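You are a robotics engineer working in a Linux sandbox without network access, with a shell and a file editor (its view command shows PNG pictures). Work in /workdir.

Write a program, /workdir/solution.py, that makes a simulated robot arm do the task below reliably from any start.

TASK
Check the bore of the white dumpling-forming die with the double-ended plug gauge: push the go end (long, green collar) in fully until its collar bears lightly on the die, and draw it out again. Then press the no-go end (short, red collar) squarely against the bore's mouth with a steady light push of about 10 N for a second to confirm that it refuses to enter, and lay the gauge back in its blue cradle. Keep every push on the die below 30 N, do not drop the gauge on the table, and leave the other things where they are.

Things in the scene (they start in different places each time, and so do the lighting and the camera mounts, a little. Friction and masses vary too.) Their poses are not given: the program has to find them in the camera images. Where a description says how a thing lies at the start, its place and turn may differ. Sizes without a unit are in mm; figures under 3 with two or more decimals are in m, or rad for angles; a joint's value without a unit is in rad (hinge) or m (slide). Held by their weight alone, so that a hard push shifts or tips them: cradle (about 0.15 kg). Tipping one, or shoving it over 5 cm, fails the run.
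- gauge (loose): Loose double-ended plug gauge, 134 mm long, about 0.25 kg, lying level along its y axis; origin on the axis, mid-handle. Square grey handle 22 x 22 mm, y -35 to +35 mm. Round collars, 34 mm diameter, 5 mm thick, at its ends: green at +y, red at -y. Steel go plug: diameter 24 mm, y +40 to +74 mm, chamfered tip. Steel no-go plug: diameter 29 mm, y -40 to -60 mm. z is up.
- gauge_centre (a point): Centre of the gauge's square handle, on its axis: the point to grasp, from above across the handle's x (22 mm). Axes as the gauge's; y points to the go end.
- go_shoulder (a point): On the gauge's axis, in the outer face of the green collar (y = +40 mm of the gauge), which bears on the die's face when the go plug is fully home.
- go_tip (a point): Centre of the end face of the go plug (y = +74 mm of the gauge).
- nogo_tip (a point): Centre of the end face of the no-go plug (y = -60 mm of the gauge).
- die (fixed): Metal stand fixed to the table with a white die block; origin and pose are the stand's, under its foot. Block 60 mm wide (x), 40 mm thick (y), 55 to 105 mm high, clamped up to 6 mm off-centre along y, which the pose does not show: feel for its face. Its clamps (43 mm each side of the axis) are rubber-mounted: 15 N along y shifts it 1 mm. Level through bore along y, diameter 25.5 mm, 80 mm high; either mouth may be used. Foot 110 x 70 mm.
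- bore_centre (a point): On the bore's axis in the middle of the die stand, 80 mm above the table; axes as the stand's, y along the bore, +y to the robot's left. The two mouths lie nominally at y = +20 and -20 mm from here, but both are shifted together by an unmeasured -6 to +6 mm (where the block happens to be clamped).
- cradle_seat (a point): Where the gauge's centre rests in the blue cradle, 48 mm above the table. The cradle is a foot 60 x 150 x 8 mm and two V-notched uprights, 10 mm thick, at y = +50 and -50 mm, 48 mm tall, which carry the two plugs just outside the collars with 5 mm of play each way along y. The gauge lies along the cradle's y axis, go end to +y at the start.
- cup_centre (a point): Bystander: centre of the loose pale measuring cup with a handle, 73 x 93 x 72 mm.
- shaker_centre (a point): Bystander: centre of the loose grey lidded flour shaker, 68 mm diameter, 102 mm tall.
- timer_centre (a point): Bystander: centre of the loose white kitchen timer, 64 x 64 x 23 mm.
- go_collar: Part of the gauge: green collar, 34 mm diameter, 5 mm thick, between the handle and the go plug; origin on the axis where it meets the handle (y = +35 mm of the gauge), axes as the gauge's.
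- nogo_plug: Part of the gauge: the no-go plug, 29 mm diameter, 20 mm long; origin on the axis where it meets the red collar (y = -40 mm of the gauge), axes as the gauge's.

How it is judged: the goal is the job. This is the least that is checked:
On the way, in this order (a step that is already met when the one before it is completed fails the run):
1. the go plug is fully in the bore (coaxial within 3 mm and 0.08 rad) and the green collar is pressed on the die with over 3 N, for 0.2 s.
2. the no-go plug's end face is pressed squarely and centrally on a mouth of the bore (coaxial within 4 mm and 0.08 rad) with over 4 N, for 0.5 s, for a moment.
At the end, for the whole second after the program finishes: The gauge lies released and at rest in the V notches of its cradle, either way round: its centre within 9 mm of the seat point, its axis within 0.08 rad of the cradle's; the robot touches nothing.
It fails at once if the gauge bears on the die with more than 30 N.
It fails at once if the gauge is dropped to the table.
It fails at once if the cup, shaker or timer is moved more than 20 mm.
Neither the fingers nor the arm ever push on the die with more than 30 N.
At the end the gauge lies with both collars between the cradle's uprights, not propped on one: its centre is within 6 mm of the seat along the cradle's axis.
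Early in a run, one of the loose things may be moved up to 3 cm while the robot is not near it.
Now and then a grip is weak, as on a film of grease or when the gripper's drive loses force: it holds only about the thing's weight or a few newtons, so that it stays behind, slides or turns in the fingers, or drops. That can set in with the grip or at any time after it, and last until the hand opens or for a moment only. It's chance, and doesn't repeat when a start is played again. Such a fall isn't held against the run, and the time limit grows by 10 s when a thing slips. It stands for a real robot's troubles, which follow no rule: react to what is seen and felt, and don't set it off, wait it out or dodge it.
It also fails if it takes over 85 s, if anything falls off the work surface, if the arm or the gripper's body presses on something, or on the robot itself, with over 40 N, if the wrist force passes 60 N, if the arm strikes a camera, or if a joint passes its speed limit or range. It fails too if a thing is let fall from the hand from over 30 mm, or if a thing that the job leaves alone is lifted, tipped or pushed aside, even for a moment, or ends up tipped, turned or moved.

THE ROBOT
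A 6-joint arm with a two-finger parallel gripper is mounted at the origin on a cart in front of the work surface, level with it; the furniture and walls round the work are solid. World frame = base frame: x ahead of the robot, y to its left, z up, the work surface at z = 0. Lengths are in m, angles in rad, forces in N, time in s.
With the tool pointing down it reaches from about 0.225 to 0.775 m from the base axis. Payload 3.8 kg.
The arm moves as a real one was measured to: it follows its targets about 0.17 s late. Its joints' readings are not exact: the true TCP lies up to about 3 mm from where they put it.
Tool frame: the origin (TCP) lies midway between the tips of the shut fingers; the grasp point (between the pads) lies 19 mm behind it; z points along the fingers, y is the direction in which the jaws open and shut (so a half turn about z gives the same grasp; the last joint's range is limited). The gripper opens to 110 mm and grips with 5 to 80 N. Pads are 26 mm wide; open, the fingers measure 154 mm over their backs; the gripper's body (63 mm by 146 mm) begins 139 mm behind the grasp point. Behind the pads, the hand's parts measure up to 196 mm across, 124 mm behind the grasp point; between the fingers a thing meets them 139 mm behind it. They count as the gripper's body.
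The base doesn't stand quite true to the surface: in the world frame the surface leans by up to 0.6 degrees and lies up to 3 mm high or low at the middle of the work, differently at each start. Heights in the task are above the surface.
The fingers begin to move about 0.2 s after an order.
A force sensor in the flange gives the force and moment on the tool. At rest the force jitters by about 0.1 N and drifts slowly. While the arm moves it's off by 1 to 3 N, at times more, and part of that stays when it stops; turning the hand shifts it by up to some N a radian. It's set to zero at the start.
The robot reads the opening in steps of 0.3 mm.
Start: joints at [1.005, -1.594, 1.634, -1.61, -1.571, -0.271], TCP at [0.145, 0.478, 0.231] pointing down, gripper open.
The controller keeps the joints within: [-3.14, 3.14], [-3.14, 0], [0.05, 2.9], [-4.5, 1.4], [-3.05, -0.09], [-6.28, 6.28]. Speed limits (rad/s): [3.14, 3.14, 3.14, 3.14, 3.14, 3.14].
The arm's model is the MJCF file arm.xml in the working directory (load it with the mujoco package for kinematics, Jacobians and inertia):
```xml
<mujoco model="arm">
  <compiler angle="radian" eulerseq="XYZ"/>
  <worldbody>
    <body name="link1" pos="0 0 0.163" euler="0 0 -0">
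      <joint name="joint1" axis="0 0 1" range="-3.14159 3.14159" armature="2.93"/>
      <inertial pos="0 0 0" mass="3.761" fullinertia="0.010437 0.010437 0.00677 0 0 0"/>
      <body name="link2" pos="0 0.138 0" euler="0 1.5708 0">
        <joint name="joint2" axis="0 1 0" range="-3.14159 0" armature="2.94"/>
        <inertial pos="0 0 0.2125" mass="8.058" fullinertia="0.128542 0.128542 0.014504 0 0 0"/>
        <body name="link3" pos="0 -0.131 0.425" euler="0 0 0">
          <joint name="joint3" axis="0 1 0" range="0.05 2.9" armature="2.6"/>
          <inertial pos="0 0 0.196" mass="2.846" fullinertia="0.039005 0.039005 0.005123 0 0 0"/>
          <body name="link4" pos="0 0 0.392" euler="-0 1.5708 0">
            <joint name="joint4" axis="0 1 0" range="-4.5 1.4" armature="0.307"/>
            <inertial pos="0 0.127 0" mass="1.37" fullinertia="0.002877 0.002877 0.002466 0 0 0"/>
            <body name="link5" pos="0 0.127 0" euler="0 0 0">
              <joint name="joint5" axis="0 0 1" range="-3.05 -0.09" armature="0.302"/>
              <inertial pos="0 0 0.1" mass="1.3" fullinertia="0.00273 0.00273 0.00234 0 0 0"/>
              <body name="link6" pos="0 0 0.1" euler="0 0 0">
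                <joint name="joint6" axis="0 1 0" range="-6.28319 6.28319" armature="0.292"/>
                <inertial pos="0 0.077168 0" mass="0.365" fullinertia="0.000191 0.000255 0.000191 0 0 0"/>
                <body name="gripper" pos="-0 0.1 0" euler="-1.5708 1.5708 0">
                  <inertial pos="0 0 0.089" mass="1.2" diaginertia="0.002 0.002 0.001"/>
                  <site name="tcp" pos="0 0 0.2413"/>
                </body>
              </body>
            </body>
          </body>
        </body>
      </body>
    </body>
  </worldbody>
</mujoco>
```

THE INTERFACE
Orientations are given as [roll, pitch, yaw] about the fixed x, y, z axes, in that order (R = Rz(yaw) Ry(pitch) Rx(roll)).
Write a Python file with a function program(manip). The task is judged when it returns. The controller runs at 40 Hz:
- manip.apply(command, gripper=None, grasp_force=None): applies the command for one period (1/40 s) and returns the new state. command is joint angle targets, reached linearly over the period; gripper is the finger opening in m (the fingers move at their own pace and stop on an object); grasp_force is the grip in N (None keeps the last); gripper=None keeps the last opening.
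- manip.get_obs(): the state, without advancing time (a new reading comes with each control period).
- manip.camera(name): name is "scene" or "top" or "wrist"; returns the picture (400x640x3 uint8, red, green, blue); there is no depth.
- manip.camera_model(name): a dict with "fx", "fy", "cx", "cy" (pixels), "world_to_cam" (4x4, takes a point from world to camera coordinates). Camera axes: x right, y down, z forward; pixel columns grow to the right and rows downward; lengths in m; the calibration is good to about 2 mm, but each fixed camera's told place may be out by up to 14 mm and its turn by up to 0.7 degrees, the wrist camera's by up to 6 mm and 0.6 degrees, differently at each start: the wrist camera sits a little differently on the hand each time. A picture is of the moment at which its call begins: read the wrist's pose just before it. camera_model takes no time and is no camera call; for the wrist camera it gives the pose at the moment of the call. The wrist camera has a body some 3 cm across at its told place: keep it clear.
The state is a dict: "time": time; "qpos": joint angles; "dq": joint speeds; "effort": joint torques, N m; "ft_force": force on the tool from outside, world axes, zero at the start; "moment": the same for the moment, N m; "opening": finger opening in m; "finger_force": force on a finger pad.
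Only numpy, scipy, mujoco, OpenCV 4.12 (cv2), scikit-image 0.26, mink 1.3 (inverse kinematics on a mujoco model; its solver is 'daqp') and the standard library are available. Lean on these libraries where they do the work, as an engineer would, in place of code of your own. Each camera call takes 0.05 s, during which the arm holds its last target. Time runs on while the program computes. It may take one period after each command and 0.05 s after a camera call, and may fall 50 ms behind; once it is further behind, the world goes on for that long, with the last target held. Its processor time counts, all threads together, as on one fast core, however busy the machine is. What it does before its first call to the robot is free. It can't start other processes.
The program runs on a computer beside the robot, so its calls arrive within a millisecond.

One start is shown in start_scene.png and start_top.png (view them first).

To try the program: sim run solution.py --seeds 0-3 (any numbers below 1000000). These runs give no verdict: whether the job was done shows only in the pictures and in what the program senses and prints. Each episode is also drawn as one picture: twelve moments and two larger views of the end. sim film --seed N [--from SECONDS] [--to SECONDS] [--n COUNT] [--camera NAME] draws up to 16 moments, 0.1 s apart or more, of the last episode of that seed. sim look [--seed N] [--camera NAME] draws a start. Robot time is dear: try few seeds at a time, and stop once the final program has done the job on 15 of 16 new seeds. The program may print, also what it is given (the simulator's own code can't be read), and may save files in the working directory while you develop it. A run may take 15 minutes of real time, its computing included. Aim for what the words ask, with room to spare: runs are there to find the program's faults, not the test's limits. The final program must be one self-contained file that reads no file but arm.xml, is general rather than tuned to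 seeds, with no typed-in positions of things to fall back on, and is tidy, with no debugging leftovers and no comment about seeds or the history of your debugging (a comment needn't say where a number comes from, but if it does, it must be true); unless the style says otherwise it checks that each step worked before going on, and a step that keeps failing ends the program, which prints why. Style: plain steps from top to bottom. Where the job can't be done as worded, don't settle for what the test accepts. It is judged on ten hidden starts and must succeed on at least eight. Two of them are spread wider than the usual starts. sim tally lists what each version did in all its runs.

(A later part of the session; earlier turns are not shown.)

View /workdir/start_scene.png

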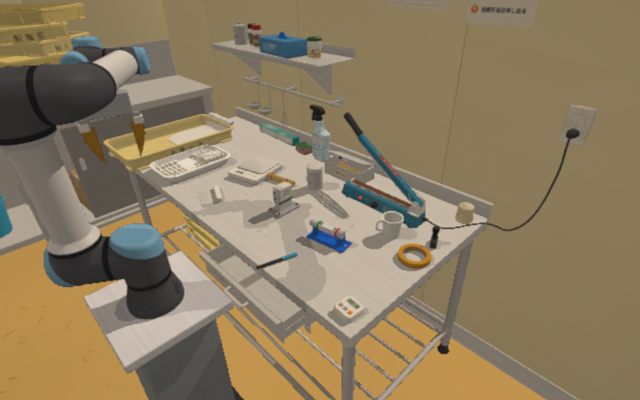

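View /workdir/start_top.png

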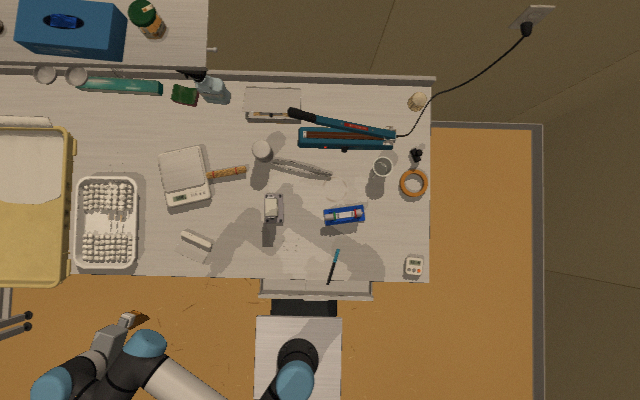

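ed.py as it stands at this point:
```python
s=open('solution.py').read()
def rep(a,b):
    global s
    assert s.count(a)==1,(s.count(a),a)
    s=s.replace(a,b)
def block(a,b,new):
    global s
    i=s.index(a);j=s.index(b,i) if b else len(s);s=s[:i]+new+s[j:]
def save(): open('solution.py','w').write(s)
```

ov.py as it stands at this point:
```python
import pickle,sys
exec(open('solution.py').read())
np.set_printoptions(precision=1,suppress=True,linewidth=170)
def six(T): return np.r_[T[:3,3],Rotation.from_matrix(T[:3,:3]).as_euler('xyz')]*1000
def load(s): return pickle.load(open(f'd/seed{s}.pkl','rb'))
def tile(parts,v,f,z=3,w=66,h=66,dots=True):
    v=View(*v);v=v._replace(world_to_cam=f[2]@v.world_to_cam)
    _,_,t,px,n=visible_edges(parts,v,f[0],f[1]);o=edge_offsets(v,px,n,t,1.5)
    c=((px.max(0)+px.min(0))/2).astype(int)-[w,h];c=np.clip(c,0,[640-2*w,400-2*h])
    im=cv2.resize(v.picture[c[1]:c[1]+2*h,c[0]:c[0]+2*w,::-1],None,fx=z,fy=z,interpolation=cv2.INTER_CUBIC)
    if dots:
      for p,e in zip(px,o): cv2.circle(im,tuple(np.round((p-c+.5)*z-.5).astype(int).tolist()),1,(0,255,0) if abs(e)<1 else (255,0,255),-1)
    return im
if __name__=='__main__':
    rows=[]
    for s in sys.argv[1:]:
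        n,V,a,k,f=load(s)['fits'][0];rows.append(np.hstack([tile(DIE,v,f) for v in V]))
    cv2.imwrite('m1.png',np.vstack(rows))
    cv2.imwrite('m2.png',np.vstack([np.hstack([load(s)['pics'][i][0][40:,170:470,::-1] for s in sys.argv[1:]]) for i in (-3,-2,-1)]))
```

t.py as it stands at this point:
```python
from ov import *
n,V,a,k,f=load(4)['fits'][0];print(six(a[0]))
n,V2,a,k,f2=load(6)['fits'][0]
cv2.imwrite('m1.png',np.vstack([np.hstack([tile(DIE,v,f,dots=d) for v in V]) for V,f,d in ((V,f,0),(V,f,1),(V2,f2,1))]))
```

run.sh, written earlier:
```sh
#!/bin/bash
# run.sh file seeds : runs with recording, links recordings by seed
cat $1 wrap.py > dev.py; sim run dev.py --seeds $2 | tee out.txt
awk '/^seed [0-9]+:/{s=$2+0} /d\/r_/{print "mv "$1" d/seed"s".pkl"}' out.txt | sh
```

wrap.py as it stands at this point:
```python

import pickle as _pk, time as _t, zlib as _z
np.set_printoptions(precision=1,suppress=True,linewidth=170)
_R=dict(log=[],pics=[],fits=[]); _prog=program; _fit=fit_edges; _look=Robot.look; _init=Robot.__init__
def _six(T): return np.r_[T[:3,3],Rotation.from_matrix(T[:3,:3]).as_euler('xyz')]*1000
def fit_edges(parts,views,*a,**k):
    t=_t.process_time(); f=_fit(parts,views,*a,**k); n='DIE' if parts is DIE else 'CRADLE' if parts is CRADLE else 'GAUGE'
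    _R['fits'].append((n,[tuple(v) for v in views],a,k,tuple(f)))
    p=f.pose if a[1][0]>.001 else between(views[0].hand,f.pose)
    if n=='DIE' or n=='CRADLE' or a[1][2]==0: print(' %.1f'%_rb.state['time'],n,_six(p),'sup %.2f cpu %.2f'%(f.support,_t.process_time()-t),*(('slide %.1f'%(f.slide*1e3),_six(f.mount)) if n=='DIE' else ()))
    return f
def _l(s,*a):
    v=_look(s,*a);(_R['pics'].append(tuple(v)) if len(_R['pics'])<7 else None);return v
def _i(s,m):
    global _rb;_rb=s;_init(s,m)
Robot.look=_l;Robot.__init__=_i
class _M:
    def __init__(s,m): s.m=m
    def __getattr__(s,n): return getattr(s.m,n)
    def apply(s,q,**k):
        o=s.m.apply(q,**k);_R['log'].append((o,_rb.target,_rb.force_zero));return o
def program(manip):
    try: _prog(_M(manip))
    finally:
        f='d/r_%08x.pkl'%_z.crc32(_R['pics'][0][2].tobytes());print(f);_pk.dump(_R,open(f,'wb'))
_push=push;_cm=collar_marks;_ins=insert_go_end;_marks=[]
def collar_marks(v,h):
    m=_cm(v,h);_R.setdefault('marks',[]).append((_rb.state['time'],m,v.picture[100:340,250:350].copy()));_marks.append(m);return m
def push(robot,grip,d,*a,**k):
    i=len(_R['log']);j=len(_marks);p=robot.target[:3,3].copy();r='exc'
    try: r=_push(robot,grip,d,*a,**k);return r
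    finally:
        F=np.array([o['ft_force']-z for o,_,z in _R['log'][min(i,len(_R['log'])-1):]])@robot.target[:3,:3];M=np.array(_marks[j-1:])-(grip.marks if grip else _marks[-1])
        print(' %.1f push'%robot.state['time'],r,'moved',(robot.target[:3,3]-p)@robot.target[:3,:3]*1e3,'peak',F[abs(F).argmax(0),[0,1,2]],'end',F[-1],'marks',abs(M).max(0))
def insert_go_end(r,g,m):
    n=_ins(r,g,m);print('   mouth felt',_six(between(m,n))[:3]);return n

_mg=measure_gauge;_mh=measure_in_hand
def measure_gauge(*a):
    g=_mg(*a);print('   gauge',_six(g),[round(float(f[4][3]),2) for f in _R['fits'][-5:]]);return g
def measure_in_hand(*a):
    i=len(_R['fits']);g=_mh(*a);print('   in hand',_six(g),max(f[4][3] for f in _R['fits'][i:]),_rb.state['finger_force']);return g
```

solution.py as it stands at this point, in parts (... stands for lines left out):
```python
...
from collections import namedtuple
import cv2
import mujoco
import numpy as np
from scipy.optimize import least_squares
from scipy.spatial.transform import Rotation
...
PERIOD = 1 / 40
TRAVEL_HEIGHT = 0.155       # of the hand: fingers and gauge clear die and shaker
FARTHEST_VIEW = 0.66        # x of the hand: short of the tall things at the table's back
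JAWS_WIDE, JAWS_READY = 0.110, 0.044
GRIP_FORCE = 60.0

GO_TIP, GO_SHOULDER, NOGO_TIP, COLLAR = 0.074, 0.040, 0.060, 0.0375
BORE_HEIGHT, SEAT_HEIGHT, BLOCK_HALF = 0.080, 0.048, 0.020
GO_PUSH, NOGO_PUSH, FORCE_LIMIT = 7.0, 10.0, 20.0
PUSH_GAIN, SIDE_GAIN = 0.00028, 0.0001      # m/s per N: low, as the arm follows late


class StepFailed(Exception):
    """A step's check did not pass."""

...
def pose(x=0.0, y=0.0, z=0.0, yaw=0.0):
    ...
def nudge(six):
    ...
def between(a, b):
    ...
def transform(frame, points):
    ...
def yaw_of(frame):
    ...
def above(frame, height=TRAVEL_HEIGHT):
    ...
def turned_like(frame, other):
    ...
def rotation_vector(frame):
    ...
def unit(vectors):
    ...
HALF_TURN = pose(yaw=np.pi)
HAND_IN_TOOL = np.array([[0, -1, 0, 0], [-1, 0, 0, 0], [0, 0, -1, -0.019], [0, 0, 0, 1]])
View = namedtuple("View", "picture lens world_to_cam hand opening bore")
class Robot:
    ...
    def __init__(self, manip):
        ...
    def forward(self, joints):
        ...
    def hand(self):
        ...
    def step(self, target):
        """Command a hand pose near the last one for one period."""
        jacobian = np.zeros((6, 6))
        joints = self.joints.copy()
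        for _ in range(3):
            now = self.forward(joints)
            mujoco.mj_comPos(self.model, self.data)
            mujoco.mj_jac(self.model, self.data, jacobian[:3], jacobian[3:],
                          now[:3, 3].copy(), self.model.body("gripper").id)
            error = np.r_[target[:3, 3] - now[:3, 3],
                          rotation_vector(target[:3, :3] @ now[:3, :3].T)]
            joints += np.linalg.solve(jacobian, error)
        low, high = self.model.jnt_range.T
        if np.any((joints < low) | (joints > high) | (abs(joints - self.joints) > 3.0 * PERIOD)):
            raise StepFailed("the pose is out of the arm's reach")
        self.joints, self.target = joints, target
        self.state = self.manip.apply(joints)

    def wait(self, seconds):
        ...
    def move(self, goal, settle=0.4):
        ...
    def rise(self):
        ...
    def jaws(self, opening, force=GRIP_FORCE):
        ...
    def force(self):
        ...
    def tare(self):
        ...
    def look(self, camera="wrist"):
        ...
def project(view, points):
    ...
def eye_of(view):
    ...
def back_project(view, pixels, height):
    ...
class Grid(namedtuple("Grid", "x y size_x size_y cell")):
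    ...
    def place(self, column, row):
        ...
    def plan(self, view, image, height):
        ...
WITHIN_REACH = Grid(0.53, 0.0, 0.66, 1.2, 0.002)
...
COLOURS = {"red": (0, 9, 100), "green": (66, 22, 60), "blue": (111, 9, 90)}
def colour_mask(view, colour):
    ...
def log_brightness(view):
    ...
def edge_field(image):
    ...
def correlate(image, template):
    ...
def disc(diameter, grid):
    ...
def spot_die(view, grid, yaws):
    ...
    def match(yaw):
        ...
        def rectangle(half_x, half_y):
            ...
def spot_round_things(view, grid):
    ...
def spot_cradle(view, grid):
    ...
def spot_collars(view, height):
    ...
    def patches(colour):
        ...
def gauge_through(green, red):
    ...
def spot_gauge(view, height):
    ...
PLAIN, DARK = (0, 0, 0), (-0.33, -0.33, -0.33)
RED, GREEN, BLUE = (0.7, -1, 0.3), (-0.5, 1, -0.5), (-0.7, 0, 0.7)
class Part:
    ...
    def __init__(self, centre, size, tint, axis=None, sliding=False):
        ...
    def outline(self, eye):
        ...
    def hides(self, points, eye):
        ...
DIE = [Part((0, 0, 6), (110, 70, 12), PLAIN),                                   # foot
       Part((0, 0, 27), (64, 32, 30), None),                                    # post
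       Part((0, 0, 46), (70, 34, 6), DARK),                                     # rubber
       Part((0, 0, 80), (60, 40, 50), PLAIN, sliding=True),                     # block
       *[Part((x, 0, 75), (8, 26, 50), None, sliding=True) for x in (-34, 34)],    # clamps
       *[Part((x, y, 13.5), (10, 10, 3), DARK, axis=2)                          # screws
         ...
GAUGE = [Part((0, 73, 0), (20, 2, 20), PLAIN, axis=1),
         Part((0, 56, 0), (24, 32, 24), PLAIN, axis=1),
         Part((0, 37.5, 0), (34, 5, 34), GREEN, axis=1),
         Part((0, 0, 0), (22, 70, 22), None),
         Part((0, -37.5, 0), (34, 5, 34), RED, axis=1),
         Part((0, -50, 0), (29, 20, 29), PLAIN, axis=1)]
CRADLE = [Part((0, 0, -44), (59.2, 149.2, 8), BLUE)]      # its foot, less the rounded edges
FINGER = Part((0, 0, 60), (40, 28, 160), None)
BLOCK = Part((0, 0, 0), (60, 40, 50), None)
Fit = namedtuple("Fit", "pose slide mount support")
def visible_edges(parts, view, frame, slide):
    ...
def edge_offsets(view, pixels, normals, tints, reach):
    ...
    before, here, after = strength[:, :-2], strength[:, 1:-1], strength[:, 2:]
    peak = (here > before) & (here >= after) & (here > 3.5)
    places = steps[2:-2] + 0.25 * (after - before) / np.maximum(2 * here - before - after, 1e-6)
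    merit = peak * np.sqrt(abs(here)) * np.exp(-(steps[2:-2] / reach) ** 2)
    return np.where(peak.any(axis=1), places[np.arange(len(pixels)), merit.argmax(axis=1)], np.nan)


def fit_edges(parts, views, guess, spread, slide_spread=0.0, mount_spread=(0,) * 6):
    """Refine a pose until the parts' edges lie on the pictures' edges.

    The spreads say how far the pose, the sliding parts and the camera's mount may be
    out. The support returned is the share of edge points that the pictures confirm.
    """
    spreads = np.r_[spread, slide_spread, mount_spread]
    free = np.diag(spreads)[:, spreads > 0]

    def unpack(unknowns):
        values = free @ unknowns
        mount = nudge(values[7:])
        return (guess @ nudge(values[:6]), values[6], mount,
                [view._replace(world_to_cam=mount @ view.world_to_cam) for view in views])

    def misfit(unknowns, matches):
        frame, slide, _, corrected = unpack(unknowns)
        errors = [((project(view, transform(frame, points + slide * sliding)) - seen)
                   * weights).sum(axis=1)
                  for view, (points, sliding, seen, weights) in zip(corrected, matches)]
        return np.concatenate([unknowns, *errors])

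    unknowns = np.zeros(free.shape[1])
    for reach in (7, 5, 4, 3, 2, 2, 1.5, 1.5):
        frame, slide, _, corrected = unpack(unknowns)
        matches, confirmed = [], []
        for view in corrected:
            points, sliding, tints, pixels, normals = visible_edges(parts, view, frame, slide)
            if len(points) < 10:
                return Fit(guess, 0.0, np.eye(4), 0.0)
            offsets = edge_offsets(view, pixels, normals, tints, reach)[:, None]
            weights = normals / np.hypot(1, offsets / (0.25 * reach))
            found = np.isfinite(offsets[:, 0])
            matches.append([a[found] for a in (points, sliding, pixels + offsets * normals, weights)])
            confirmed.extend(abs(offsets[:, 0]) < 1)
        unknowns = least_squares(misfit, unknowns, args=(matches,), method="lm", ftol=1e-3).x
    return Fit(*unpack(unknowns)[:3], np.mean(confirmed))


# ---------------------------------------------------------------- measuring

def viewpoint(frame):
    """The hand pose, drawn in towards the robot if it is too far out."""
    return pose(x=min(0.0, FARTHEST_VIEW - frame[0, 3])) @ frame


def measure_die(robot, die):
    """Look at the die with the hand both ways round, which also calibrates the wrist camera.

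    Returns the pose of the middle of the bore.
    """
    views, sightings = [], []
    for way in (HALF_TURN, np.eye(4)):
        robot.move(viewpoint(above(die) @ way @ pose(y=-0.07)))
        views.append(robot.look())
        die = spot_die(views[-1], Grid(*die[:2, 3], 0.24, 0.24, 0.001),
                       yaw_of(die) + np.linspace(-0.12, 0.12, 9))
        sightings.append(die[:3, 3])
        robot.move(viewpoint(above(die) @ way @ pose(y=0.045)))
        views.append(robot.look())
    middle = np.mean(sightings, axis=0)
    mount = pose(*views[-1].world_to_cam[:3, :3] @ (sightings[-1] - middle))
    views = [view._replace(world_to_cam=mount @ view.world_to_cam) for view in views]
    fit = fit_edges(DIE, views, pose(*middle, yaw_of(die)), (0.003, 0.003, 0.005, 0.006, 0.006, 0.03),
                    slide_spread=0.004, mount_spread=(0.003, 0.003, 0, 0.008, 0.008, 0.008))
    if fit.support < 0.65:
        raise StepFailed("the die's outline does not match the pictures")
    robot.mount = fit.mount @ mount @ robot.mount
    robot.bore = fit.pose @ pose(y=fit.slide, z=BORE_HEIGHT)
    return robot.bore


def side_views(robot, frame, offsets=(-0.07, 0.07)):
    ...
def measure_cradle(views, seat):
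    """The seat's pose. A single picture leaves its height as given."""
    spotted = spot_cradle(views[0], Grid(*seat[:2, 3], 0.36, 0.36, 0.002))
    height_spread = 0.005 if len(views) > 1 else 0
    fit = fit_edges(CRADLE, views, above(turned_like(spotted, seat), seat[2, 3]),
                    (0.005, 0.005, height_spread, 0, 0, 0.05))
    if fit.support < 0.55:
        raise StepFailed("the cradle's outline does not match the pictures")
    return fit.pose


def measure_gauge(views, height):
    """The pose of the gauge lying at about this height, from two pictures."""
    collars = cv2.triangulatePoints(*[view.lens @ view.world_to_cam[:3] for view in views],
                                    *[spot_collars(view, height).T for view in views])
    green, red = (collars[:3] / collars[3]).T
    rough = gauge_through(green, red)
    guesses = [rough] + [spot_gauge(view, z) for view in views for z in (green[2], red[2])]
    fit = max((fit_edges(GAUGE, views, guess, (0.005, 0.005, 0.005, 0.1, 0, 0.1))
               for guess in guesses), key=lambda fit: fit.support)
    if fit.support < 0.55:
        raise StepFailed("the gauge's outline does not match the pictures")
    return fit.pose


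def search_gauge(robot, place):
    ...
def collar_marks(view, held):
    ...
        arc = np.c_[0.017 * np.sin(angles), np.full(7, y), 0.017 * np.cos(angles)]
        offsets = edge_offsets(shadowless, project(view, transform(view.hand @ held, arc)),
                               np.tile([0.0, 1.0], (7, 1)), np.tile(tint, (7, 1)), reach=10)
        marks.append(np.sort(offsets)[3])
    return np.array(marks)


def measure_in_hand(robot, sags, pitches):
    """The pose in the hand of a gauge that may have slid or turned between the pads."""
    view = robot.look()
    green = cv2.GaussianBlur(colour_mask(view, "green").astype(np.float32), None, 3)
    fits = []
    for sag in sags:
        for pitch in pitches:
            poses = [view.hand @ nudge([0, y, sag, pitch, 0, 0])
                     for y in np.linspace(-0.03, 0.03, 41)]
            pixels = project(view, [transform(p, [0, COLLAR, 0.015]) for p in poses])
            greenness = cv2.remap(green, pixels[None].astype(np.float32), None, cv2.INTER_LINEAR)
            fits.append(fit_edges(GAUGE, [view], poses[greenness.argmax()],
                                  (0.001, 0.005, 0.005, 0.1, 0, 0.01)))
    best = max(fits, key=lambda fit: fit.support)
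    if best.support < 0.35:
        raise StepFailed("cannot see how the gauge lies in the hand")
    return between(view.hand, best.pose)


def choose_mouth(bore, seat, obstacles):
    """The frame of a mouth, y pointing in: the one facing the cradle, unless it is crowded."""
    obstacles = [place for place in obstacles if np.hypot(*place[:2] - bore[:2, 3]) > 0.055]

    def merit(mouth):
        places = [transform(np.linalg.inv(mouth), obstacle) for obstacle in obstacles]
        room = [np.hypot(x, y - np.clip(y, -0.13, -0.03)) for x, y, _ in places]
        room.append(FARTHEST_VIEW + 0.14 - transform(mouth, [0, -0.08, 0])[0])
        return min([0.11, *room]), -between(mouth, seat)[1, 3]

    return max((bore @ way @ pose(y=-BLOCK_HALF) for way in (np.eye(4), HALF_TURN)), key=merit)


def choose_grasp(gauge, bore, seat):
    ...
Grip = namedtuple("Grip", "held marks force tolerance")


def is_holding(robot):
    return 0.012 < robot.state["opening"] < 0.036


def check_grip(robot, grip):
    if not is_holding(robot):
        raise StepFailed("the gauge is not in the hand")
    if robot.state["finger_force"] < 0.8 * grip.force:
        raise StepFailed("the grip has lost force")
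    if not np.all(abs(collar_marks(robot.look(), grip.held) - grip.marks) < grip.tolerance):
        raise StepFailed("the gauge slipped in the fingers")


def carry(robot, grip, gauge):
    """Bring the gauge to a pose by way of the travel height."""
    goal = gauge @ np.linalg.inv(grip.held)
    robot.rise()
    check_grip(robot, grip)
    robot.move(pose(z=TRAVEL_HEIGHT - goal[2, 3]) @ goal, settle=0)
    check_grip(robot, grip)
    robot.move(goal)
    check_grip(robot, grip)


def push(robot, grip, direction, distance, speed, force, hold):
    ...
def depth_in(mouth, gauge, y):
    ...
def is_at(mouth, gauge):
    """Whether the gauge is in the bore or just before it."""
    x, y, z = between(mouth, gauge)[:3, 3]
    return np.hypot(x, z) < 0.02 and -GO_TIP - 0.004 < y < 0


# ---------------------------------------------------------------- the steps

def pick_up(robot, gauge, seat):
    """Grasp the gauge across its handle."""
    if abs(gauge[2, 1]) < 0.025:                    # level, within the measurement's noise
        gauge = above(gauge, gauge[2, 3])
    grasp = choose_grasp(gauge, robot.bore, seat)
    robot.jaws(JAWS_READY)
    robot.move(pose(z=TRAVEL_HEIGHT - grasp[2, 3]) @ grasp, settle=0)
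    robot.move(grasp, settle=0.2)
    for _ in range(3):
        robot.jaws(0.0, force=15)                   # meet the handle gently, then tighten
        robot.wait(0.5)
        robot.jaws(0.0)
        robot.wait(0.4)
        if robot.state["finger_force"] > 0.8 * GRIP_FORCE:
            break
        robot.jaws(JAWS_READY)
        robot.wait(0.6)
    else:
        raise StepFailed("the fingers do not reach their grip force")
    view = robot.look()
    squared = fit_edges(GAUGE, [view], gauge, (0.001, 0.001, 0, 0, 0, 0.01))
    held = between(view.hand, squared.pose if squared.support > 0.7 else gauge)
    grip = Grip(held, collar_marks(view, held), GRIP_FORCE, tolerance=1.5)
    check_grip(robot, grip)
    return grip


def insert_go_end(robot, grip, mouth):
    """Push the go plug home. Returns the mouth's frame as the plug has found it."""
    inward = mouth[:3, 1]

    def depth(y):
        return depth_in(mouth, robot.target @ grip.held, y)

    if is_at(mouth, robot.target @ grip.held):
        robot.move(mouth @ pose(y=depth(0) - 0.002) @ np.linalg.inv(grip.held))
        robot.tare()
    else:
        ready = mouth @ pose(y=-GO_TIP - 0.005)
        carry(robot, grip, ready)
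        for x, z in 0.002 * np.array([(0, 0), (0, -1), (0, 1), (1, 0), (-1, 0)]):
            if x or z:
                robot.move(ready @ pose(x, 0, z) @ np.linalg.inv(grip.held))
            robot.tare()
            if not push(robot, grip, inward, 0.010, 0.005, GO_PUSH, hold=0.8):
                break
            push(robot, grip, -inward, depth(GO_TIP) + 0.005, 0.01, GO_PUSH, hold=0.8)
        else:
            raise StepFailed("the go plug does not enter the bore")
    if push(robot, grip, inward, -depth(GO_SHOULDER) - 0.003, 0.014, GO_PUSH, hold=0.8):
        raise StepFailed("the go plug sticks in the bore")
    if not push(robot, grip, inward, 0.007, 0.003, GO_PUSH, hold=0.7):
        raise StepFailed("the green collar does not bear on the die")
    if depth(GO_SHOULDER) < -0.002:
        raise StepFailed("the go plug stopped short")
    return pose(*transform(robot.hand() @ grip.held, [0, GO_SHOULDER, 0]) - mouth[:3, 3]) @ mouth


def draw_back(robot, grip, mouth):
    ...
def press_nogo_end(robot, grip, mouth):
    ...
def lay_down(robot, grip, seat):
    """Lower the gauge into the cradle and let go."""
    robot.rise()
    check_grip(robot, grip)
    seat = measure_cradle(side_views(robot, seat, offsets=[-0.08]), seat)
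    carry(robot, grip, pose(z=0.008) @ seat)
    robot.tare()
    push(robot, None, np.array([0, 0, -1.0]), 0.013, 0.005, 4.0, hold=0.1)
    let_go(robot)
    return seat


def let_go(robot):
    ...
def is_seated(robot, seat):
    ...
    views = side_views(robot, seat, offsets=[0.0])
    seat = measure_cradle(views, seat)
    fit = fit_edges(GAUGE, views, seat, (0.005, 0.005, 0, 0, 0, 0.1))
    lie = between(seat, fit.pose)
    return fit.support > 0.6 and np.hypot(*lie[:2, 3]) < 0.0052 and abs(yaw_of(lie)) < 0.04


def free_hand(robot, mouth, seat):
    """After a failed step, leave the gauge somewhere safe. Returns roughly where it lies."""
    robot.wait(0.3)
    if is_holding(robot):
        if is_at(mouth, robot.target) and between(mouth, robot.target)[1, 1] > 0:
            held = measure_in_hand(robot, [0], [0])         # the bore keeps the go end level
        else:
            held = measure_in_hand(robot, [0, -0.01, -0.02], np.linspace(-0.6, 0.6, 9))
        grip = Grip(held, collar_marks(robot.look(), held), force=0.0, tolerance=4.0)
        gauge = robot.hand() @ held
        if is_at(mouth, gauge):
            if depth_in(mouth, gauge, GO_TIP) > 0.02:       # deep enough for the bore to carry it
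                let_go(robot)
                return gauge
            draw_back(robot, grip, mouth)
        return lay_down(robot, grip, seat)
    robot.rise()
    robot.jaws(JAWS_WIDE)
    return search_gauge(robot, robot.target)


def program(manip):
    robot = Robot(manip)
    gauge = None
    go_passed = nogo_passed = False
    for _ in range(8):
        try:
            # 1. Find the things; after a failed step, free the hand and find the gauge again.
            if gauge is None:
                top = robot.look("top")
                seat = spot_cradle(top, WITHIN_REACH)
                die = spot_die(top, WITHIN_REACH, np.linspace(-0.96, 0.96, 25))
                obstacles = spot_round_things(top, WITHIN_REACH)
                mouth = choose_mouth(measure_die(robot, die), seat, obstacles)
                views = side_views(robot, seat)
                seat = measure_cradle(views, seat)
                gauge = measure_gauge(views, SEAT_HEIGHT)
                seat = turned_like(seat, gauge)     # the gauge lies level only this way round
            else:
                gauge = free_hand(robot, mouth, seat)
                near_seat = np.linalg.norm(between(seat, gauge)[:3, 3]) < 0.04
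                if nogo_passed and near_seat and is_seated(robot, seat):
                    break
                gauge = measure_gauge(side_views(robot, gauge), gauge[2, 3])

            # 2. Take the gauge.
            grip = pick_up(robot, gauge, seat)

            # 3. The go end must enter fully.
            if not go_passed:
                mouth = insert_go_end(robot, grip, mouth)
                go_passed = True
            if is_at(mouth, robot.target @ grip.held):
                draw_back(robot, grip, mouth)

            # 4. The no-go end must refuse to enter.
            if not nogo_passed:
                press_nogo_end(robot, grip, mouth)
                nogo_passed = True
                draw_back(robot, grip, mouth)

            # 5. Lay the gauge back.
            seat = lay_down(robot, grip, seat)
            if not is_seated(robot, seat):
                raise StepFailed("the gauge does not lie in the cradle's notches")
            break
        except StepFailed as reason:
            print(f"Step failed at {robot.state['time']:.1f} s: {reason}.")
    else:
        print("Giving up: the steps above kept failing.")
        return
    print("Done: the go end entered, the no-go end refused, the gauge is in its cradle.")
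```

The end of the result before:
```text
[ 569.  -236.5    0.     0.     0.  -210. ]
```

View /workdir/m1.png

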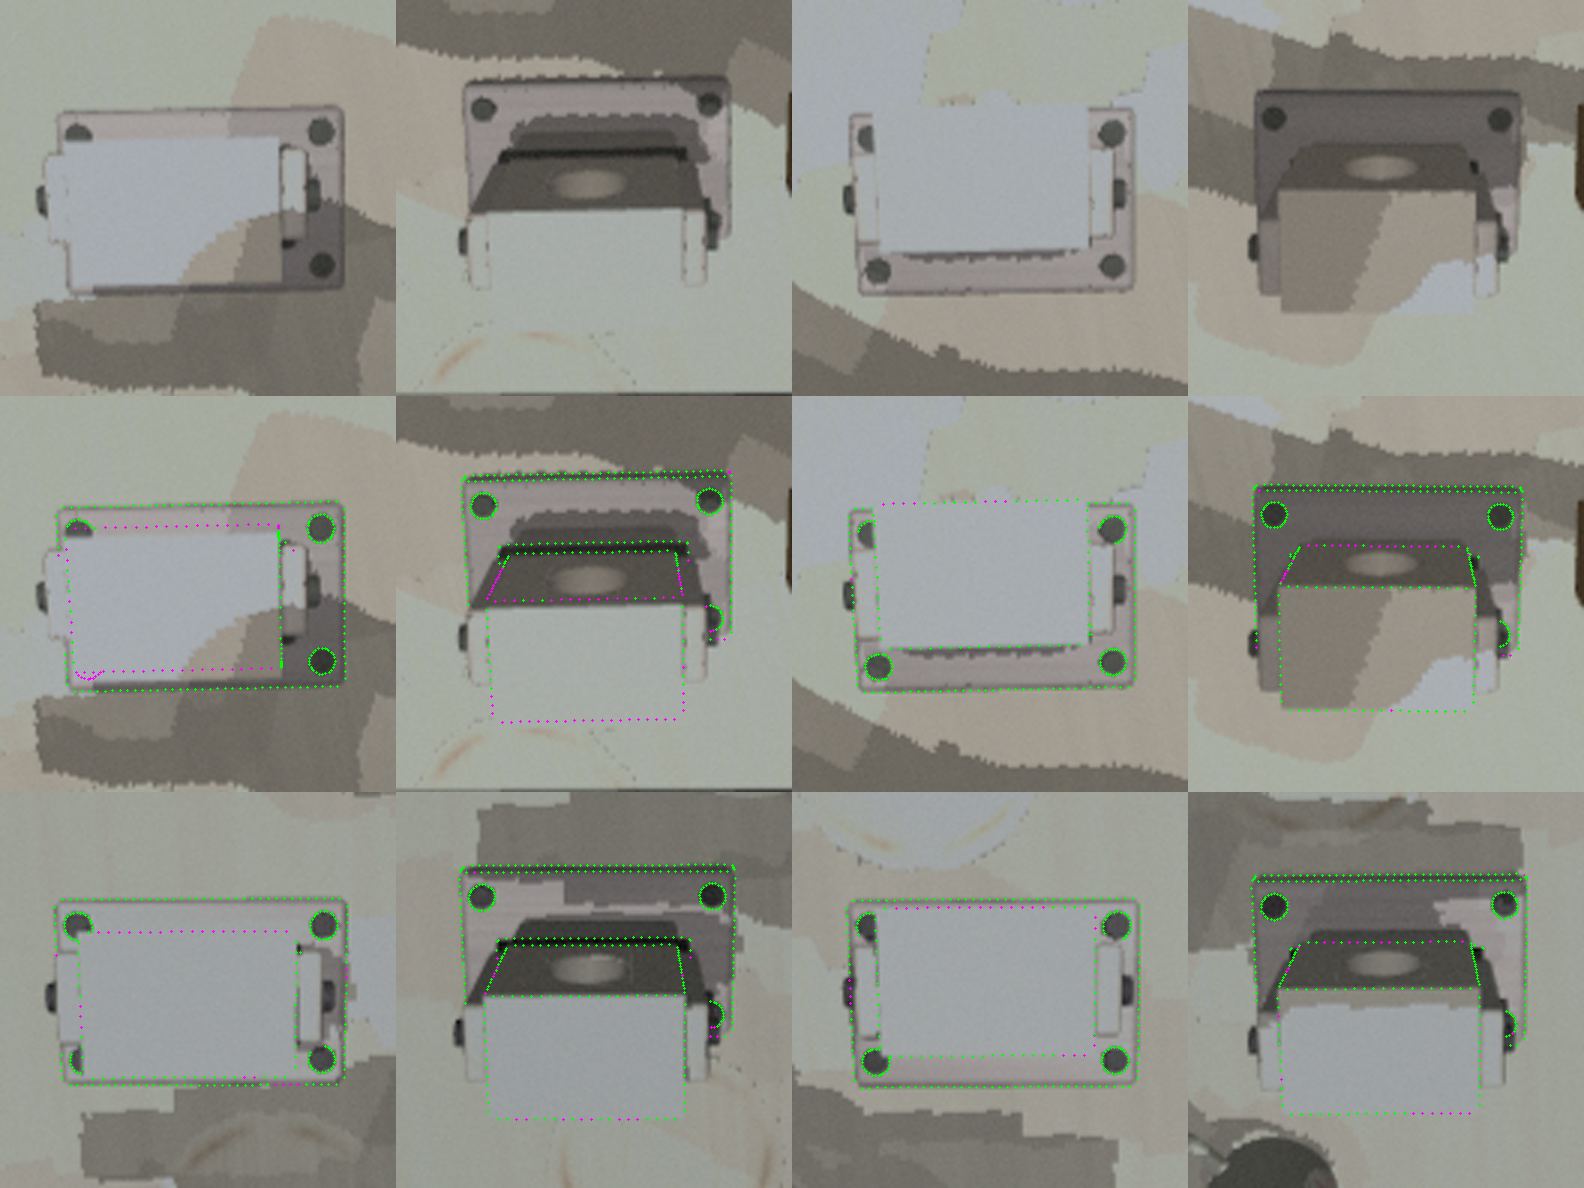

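```bash
cd /workdir; python - <<'E'
from ed import *
rep("spread, slide_spread=0.0, mount_spread","spread, slide_guess=0.0, slide_spread=0.0,\n              mount_spread")
rep("nudge(values[:6]), values[6], mount","nudge(values[:6]), slide_guess + values[6], mount")
block("    fit = fit_edges(DIE","    if fit.support",'''    fit = best_of(fit_edges(DIE, views, pose(*middle, yaw_of(die)),
                            (0.003, 0.003, 0.005, 0.006, 0.006, 0.03), slide, slide_spread=0.003,
                            mount_spread=(0.003, 0.003, 0, 0.008, 0.008, 0.008))
                  for slide in np.linspace(-0.0054, 0.0054, 4))
''')
rep("# ---------------------------------------------------------------- measuring",'''def best_of(fits):
    return max(fits, key=lambda fit: fit.support)


# ---------------------------------------------------------------- measuring''')
block("    fit = max((fit_edges(GAUGE","    if fit.support",'''    fit = best_of(fit_edges(GAUGE, views, guess, (0.005, 0.005, 0.005, 0.1, 0, 0.1))
                  for guess in guesses)
''')
block("def measure_in_hand","def choose_mouth",'''def measure_in_hand(robot, in_bore):
    """The pose in the hand of a gauge that may have slid, sagged or turned between the pads.

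    With its plug in the bore it can only have slid.
    """
    view = robot.look()
    green = cv2.GaussianBlur(colour_mask(view, "green").astype(np.float32), None, 3)
    spread = (0.001, 0.005, 0.0003, 0.005, 0, 0.01) if in_bore else (0.001, 0.005, 0.005, 0.1, 0, 0.01)
    fits = []
    for sag in [0] if in_bore else [0, -0.01, -0.02]:
        for pitch in [0] if in_bore else np.linspace(-0.6, 0.6, 9):
            poses = [view.hand @ nudge([0, y, sag, pitch, 0, 0])
                     for y in np.linspace(-0.03, 0.03, 41)]
            pixels = project(view, [transform(p, [0, COLLAR, 0.015]) for p in poses])
            greenness = cv2.remap(green, pixels[None].astype(np.float32), None, cv2.INTER_LINEAR)
            fits.append(fit_edges(GAUGE, [view], poses[greenness.argmax()], spread))
    if best_of(fits).support < 0.3:
        raise StepFailed("cannot see how the gauge lies in the hand")
    return between(view.hand, best_of(fits).pose)


''')
block("def pick_up","    for _ in range(3):\n        robot.jaws(0.0, force",'''def close_on(robot, gauge):
    """Shut the fingers on the gauge and note how it lies between them."""
''')
rep("def insert_go_end",'''def pick_up(robot, gauge, seat):
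    """Come down on the gauge and grasp it across its handle."""
    if abs(gauge[2, 1]) < 0.025:                    # level, within the measurement's noise
        gauge = above(gauge, gauge[2, 3])
    grasp = choose_grasp(gauge, robot.bore, seat)
    robot.jaws(JAWS_READY)
    robot.move(pose(z=TRAVEL_HEIGHT - grasp[2, 3]) @ grasp, settle=0)
    robot.move(grasp, settle=0.2)
    return close_on(robot, gauge)


def insert_go_end''')
rep("        robot.move(mouth @ pose(y=depth(0) - 0.002) @ np.linalg.inv(grip.held))\n","")
rep("-depth(GO_SHOULDER) - 0.003,","-depth(GO_SHOULDER) - 0.004,");rep("0.007, 0.003, GO","0.009, 0.003, GO");rep("depth(GO_SHOULDER) < -0.002","depth(GO_SHOULDER) < -0.0025")
block("def free_hand","def program",'''# ---------------------------------------------------------------- after a failed step

def go_end_at_mouth(robot, mouth):
    return is_at(mouth, robot.target) and between(mouth, robot.target)[1, 1] > 0


def bore_can_carry(robot, mouth):
    """Whether the held gauge is deep enough in the bore to stay there by itself."""
    return (is_holding(robot) and go_end_at_mouth(robot, mouth)
            and depth_in(mouth, robot.target @ measure_in_hand(robot, True), GO_TIP) > 0.02)


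def regrip_in_bore(robot, mouth):
    """Open the hand, follow the handle as it droops, take it again and bring it level."""
    gauge = robot.hand() @ pose(y=measure_in_hand(robot, True)[1, 3])
    depth = depth_in(mouth, gauge, GO_TIP)
    pivot = gauge @ pose(y=GO_TIP - depth / 2)
    pivot[:3, :3] = mouth[:3, :3]
    droop = BORE_PLAY / (depth - GO_CHAMFER)
    drooping = pivot @ nudge([0, 0, 0, droop, 0, 0]) @ pose(y=depth / 2 - GO_TIP)
    robot.jaws(JAWS_READY)
    robot.wait(0.5)
    robot.move(drooping, settle=0.2)
    grip = close_on(robot, drooping)
    robot.move(pivot @ pose(y=depth / 2 - GO_TIP - 0.002) @ np.linalg.inv(grip.held))
    robot.tare()
    return grip


def free_hand(robot, mouth, seat):
    """Put the gauge in its cradle, or look for it if it has fallen. Returns its rough pose."""
    if is_holding(robot):
        held = measure_in_hand(robot, go_end_at_mouth(robot, mouth))
        grip = Grip(held, collar_marks(robot.look(), held), force=0.0, tolerance=4.0)
        if is_at(mouth, robot.target @ held):
            draw_back(robot, grip, mouth)
        return lay_down(robot, grip, seat)
    robot.rise()
    robot.jaws(JAWS_WIDE)
    return search_gauge(robot, robot.target)


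# ---------------------------------------------------------------- the job

''')
rep("GO_PUSH, NOGO_PUSH, FORCE_LIMIT =","BORE_PLAY, GO_CHAMFER = 0.0015, 0.003\nGO_PUSH, NOGO_PUSH, FORCE_LIMIT =")
rep('''    if is_at(mouth, robot.target @ grip.held):
        robot.tare()
    else:
''','''    if not is_at(mouth, robot.target @ grip.held):
''')
rep('''    check_grip(robot, grip)
    return grip
''','''    check_grip(robot, grip)
    robot.tare()
    return grip
''')
block("            # 1. Find","            # 3. The go",'''            # 1. Find the things and take the gauge; after a failed step, take it afresh.
            if gauge is None:
                top = robot.look("top")
                seat = spot_cradle(top, WITHIN_REACH)
                die = spot_die(top, WITHIN_REACH, np.linspace(-0.96, 0.96, 25))
                obstacles = spot_round_things(top, WITHIN_REACH)
                mouth = choose_mouth(measure_die(robot, die), seat, obstacles)
                views = side_views(robot, seat)
                seat = measure_cradle(views, seat)
                gauge = measure_gauge(views, SEAT_HEIGHT)
                seat = turned_like(seat, gauge)     # the gauge lies level only this way round
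                grip = pick_up(robot, gauge, seat)
            elif bore_can_carry(robot, mouth):
                grip = regrip_in_bore(robot, mouth)
            else:
                gauge = free_hand(robot, mouth, seat)
                near_seat = np.linalg.norm(between(seat, gauge)[:3, 3]) < 0.04
                if nogo_passed and near_seat and is_seated(robot, seat):
                    break
                gauge = measure_gauge(side_views(robot, gauge), gauge[2, 3])
                grip = pick_up(robot, gauge, seat)

''')
rep("# 3. The go","# 2. The go");rep("# 4. The no","# 3. The no");rep("# 5. Lay","# 4. Lay")
rep('''s: {reason}.")
''','''s: {reason}.")
            robot.wait(0.3)
''')
rep('''                top = robot.look("top")
''','''                robot.move(start, settle=0)         # out of the top camera's way
                top = robot.look("top")
''')
rep("    gauge = None\n","    start, gauge = robot.target, None\n")
save()
w=open('wrap.py').read()
w=w.replace("if n=='DIE' or n=='CRADLE' or","if n=='CRADLE' or")
w+='''
_md=measure_die
def measure_die(*a):
    b=_md(*a);print('   bore',_six(b),[(round(float(f[4][1]*1e3),1),round(float(f[4][3]),2)) for f in _R['fits'][-4:]]);return b
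'''
open('wrap.py','w').write(w)
E
./run.sh solution.py 4,18,25
```

```text
seed 4: ran (71.48 s, 2.02 s of it while the program computed)
  peaks (forces smoothed over 0.04 s; joint_speed as a share of its limit): {'wrist_N': 9.56, 'joint_speed': 0.79}
  printed:
       bore [ 570.3 -231.7   77.9   -4.6    3.5 -210.3] [(-6.5, 0.71), (-0.3, 0.75), (4.6, 0.9), (4.7, 0.9)]
     12.2 CRADLE [ 591.1  197.    44.6    0.     0.  -260.5] sup 0.91 cpu 0.02
       gauge [ 591.1  196.9   44.8    3.4   -0.  -262. ] [0.93, 0.93, 0.93, 0.93, 0.93]
     15.0 GAUGE [ 0.2  0.5 -0.  -0.  -0.   4. ] sup 0.80 cpu 0.02
     21.4 push False moved [-0. 10. -0.] peak [ 0.8 -0.9 -0.7] end [ 0.3 -0.4 -0.2] marks [0.1 0.2]
     23.4 push False moved [-0.1 25.2 -0. ] peak [-1.2 -1.5 -1. ] end [-0.1 -0.1 -0.3] marks [0.1 0.2]
     26.8 push True moved [-0.   5.1 -0. ] peak [-0.5 -6.2 -1.1] end [-0.3 -6.1 -1.1] marks [0.8 0.2]
       mouth felt [ 0.2  0.4 -0.4]
     29.2 push False moved [  0.2 -43.   -0. ] peak [-0.8 -5.9 -1.3] end [-0.2 -0.  -0.5] marks [0.8 0.1]
     37.0 push exc moved [ 0.  -6.9  0. ] peak [ 0.6  7.  -0.8] end [0.1 6.9 0.1] marks [2.1 2. ]
    Step failed at 37.0 s: the gauge slipped in the fingers.
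       in hand [-0.   2.3 -5.8 46.4 -0.2  6.5] 0.8021978021978022 60.001730368112476
     38.3 push False moved [-0.   8.5 -0. ] peak [ 0.5  6.8 -0.8] end [ 0.2 -0.4 -0.6] marks [0. 0.]
     40.8 CRADLE [ 592.1  196.5   44.6    0.     0.  -257.4] sup 0.98 cpu 0.01
     45.7 push False moved [ -0.    0.6 -13. ] peak [-1.4 -0.7  2.1] end [-1.4 -0.7  2.1] marks [0. 0.]
       gauge [ 592.1  196.    44.8    2.    -0.  -260.5] [0.91, 0.91, 0.91, 0.91, 0.91]
     52.3 GAUGE [ 0.2  0.5 -0.   0.   0.   4.5] sup 0.86 cpu 0.02
     60.6 push True moved [ 0.  -6.5  0.1] peak [-0.9  9.8  1.6] end [-0.6  9.6  1.4] marks [0.3 0.1]
     61.2 push False moved [-0.   9.5  0. ] peak [-0.8  9.7  1.3] end [-0.2 -0.3 -0.8] marks [0.3 0.1]
     63.6 CRADLE [ 593.3  196.3   44.6    0.     0.  -255.8] sup 0.96 cpu 0.02
     67.7 push True moved [-0. -0. -8.] peak [-1.2 -0.6  4.3] end [-1.2 -0.5  4.3] marks [0. 0.]
     70.1 CRADLE [ 593.5  196.5   44.6    0.     0.  -254.7] sup 0.94 cpu 0.01
     70.1 GAUGE [ 593.4  195.8   44.6    0.     0.  -258.4] sup 0.90 cpu 0.02
    Done: the go end entered, the no-go end refused, the gauge is in its cradle.
    d/r_991de5ab.pkl
seed 18: ran (49.78 s, 1.51 s of it while the program computed)
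  peaks (forces smoothed over 0.04 s; joint_speed as a share of its limit): {'wrist_N': 9.83, 'joint_speed': 0.79}
  printed:
       bore [ 648.3 -256.6   85.5   -6.7   -9.7 -209.4] [(-0.9, 0.97), (-0.8, 0.96), (-0.8, 0.96), (2.4, 0.85)]
     12.4 CRADLE [481.1 199.1  52.4   0.    0.   61.9] sup 0.91 cpu 0.02
       gauge [480.6 200.   52.4   2.9   0.   59.5] [0.94, 0.94, 0.94, 0.94, 0.94]
     15.2 GAUGE [ 0.1  0.4 -0.  -0.   0.1  6.9] sup 0.93 cpu 0.02
     21.6 push False moved [-0.1 10.  -0. ] peak [-0.5  0.9 -1.1] end [-0.1  0.4 -0.6] marks [0.3 0.2]
     23.6 push False moved [-0.2 25.2 -0. ] peak [ 1.   0.9 -1.4] end [ 0.1  0.5 -0.3] marks [0.3 0.3]
     27.0 push True moved [-0.   4.9  0. ] peak [ 0.9 -6.6  1.5] end [ 0.8 -6.6  1.2] marks [0.3 0.3]
       mouth felt [ 0.1 -0.1 -0.3]
     29.6 push False moved [  0.3 -43.5  -0. ] peak [ 0.8 -6.5  1.5] end [-0.   0.9 -0.5] marks [0.2 0.3]
     38.4 push True moved [ 0.1 -7.1  0.2] peak [-1.   9.9  2.3] end [-0.6  9.4  1.8] marks [0.3 0.4]
     39.0 push False moved [-0.1 10.5  0. ] peak [-0.8  9.7  1.8] end [ 0.3 -0.5 -0.3] marks [0.3 0.4]
     41.6 CRADLE [481.7 198.7  52.4   0.    0.   67.1] sup 0.97 cpu 0.01
     46.1 push True moved [-0.1  0.  -8.1] peak [-3.   0.8  9. ] end [-1.2  0.3  4.5] marks [0. 0.]
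     48.4 CRADLE [482.3 199.1  52.4   0.    0.   67.3] sup 0.94 cpu 0.01
     48.4 GAUGE [482.3 198.2  52.4   0.    0.   69.6] sup 0.93 cpu 0.02
    Done: the go end entered, the no-go end refused, the gauge is in its cradle.
    d/r_3ce61c67.pkl
seed 25: ran (47.93 s, 1.5 s of it while the program computed)
  peaks (forces smoothed over 0.04 s; joint_speed as a share of its limit): {'wrist_N': 9.44, 'joint_speed': 0.79}
  printed:
       bore [496.7 -56.1  80.7   0.1   5.4 -66.8] [(-3.9, 0.94), (-3.8, 0.94), (0.5, 0.78), (5.6, 0.74)]
     11.7 CRADLE [ 525.2 -203.7   47.     0.     0.   229.6] sup 0.91 cpu 0.02
       gauge [ 525.1 -201.8   47.5    1.    -0.   227.9] [0.9, 0.9, 0.9, 0.9, 0.91]
     14.5 GAUGE [-0.1  0.5 -0.   0.   0.   5.6] sup 0.87 cpu 0.01
     19.6 push False moved [-0.1 10.   0. ] peak [-0.4 -1.1  0.8] end [-0.3 -0.6 -0.7] marks [0.2 0.1]
     21.6 push False moved [-0.1 25.2 -0. ] peak [-0.7 -1.5 -2. ] end [-0.3 -0.5 -1.9] marks [0.2 0.1]
     24.8 push True moved [-0.   5.2 -0.1] peak [-0.8 -6.6 -2. ] end [-0.7 -6.4 -1.3] marks [0.1 0.1]
       mouth felt [-0.2  0.7 -0.4]
     27.2 push False moved [  0.2 -43.   -0. ] peak [-1.  -6.5 -1.6] end [0.1 0.5 0.4] marks [0.1 0.2]
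     35.7 push True moved [ 0.  -6.4 -0. ] peak [ 0.7 10.  -0.9] end [0.4 9.6 0. ] marks [0.1 0.3]
     36.2 push False moved [-0.1  9.5  0. ] peak [-0.9  9.8 -0.7] end [ 0.1  0.4 -0.7] marks [0.  0.3]
     39.7 CRADLE [ 525.2 -204.1   47.     0.     0.   235.8] sup 0.95 cpu 0.01
     44.2 push True moved [-0.   0.  -7.7] peak [1.1 1.  8.9] end [ 1.  -0.3  4.5] marks [0. 0.]
     46.6 CRADLE [ 525.  -203.9   47.     0.     0.   237.1] sup 0.93 cpu 0.02
     46.6 GAUGE [ 525.6 -204.7   47.     0.     0.   237.9] sup 0.94 cpu 0.02
    Done: the go end entered, the no-go end refused, the gauge is in its cradle.
    d/r_efcc052e.pkl
seed 4 drawn, picture: /workdir/pics/film_20_4.png
seed 18 drawn, picture: /workdir/pics/film_20_18.png
seed 25 drawn, picture: /workdir/pics/film_20_25.png
3 run
```

```bash
cd /workdir; cat > t.py <<'E'
from ov import *
L=[(V,f) for n,V,a,k,f in load(4)['fits'] if len(V)==1 and a[1][3]==.1]
L.sort(key=lambda x:-x[1][3])
for V,f in L[:10]: print(six(between(V[0][3],f[0])),round(f[3],2))
cv2.imwrite('m1.png',np.hstack([tile(GAUGE,V[0],f,4,40,115) for V,f in L[:5]]))
E
python t.py
python - <<'E'
from ed import *
rep("    push(robot, None, np.array([0, 0, -1.0]), 0.013, 0.005, 4.0, hold=0.1)\n",'''    if not push(robot, None, np.array([0, 0, -1.0]), 0.022, 0.005, SEAT_PUSH, hold=0.1):
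        raise StepFailed("the gauge does not come to rest on the cradle")
''')
rep("GO_PUSH, NOGO_PUSH, FORCE_LIMIT = 7.0, 10.0, 20.0","GO_PUSH, NOGO_PUSH, SEAT_PUSH, FORCE_LIMIT = 7.5, 10.0, 4.5, 20.0")
save()
E
cat > inj.py <<'E'

_db=draw_back;_n=[0];_pn=press_nogo_end
def draw_back(robot,grip,mouth):
    _n[0]+=1
    if _n[0]==1:
        push(robot,grip,-mouth[:3,1],0.008,0.02,10,hold=1);raise StepFailed("INJECTED in bore")
    _db(robot,grip,mouth)
def press_nogo_end(robot,grip,mouth):
    if _n[0]==2:
        _n[0]+=1
        g=above(mouth@pose(y=-.11,yaw=.5),mouth[2,3]-.08+.024);carry(robot,grip,g);robot.jaws(.05);robot.wait(.5);robot.rise();robot.jaws(0);robot.wait(.5);raise StepFailed("INJECTED on table")
    _pn(robot,grip,mouth)
E
cat solution.py inj.py > ti.py; ./run.sh ti.py 7
```

View /workdir/m1.png

```text
[-0.   2.3 -5.8 46.4 -0.2  6.5] 0.8
[  0.    1.8  -1.  -12.4   0.    4.6] 0.8
[ -0.    1.8  -1.1 -13.3   0.    4.7] 0.79
[ -0.    1.8  -1.2 -16.5   0.4   4.5] 0.78
[-0.4  2.5 -4.3 52.6  0.1 -1.4] 0.76
[-0.   2.6 -8.2 86.4 -0.9  7.3] 0.73
[  0.3   1.6   4.2 -72.6   1.    8.6] 0.7
[ -0.2  -0.3  -6.9 -96.6   0.2   1.7] 0.69
[   0.1    0.6    1.  -112.6    1.4    6.9] 0.68
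[ -0.1   2.8 -15.9 147.   -0.9   6. ] 0.62
seed 7: ran (65.28 s, 1.57 s of it while the program computed)
  peaks (forces smoothed over 0.04 s; joint_speed as a share of its limit): {'wrist_N': 9.36, 'joint_speed': 0.8}
  printed:
       bore [ 454.5  171.    83.    -1.5   -7.7 -135.8] [(-5.9, 0.75), (1.5, 0.9), (2.8, 0.99), (2.9, 0.99)]
     12.0 CRADLE [ 497.7 -251.7   46.3    0.     0.   258.9] sup 0.91 cpu 0.02
       gauge [ 497.8 -252.8   46.8    8.8   -0.   256.5] [0.95, 0.95, 0.95, 0.94, 0.95]
     14.9 GAUGE [-0.   0.3 -0.   0.   0.   6.9] sup 0.89 cpu 0.02
     20.8 push False moved [-0.1 10.  -0. ] peak [ 0.7 -1.  -2. ] end [ 0.4 -0.3 -1.9] marks [0.1 0.1]
     22.8 push False moved [-0.2 25.2 -0.2] peak [ 0.9 -1.  -2.7] end [ 0.7 -0.1 -1.9] marks [0.1 0.1]
     26.2 push True moved [-0.   5.4 -0.1] peak [-1.  -7.3 -2.1] end [-0.9 -7.2  0. ] marks [0.1 0.1]
       mouth felt [-0.2  0.8 -0.6]
     26.6 push False moved [ 0.1 -8.  -0. ] peak [-1.2 -7.2 -1.4] end [ 0.3  0.6 -0.5] marks [0. 0.]
    Step failed at 26.6 s: INJECTED in bore.
       in hand [ 0.2  0.1  0.  -1.7  0.   4.6] 0.9019607843137255 59.91300761384991
       in hand [ 0.1  0.1  0.  -1.6  0.   5.5] 0.9607843137254902 59.91300761384991
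     29.1 GAUGE [ 0.6 -1.3  0.   0.1 -0.1  9.9] sup 0.69 cpu 0.02
     32.2 push False moved [  0. -33.  -0.] peak [0.8 0.7 0.8] end [-0.1  0.4  0.1] marks [0.  0.1]
    Step failed at 36.8 s: INJECTED on table.
       gauge [436.8  42.1  17.6  -0.5  -0.  341.9] [0.9, 0.9, 0.9, 0.9, 0.9]
     43.9 GAUGE [-0.1  0.4 -9.7 -0.  -0.   8.7] sup 0.86 cpu 0.02
     52.8 push True moved [ 0.1 -5.9  0. ] peak [ 1.1 10.   1.6] end [0.8 9.7 1. ] marks [0.3 0.1]
     53.3 push False moved [-0.1  9.   0. ] peak [0.9 9.9 1.1] end [ 0.5 -0.4  0.2] marks [0.3 0.1]
     57.1 CRADLE [ 497.5 -251.8   46.3    0.     0.   264.3] sup 0.98 cpu 0.01
     61.5 push True moved [-0.   0.  -8.1] peak [-1.8  2.2  9.8] end [-0.   0.4  5.5] marks [0. 0.]
     63.9 CRADLE [ 497.6 -252.    46.3    0.     0.   266.4] sup 0.94 cpu 0.01
     63.9 GAUGE [ 497.6 -252.1   46.3    0.     0.   266.6] sup 0.94 cpu 0.01
    Done: the go end entered, the no-go end refused, the gauge is in its cradle.
    d/r_955e6c00.pkl
seed 7 drawn, picture: /workdir/pics/film_21_7.png
1 run
```

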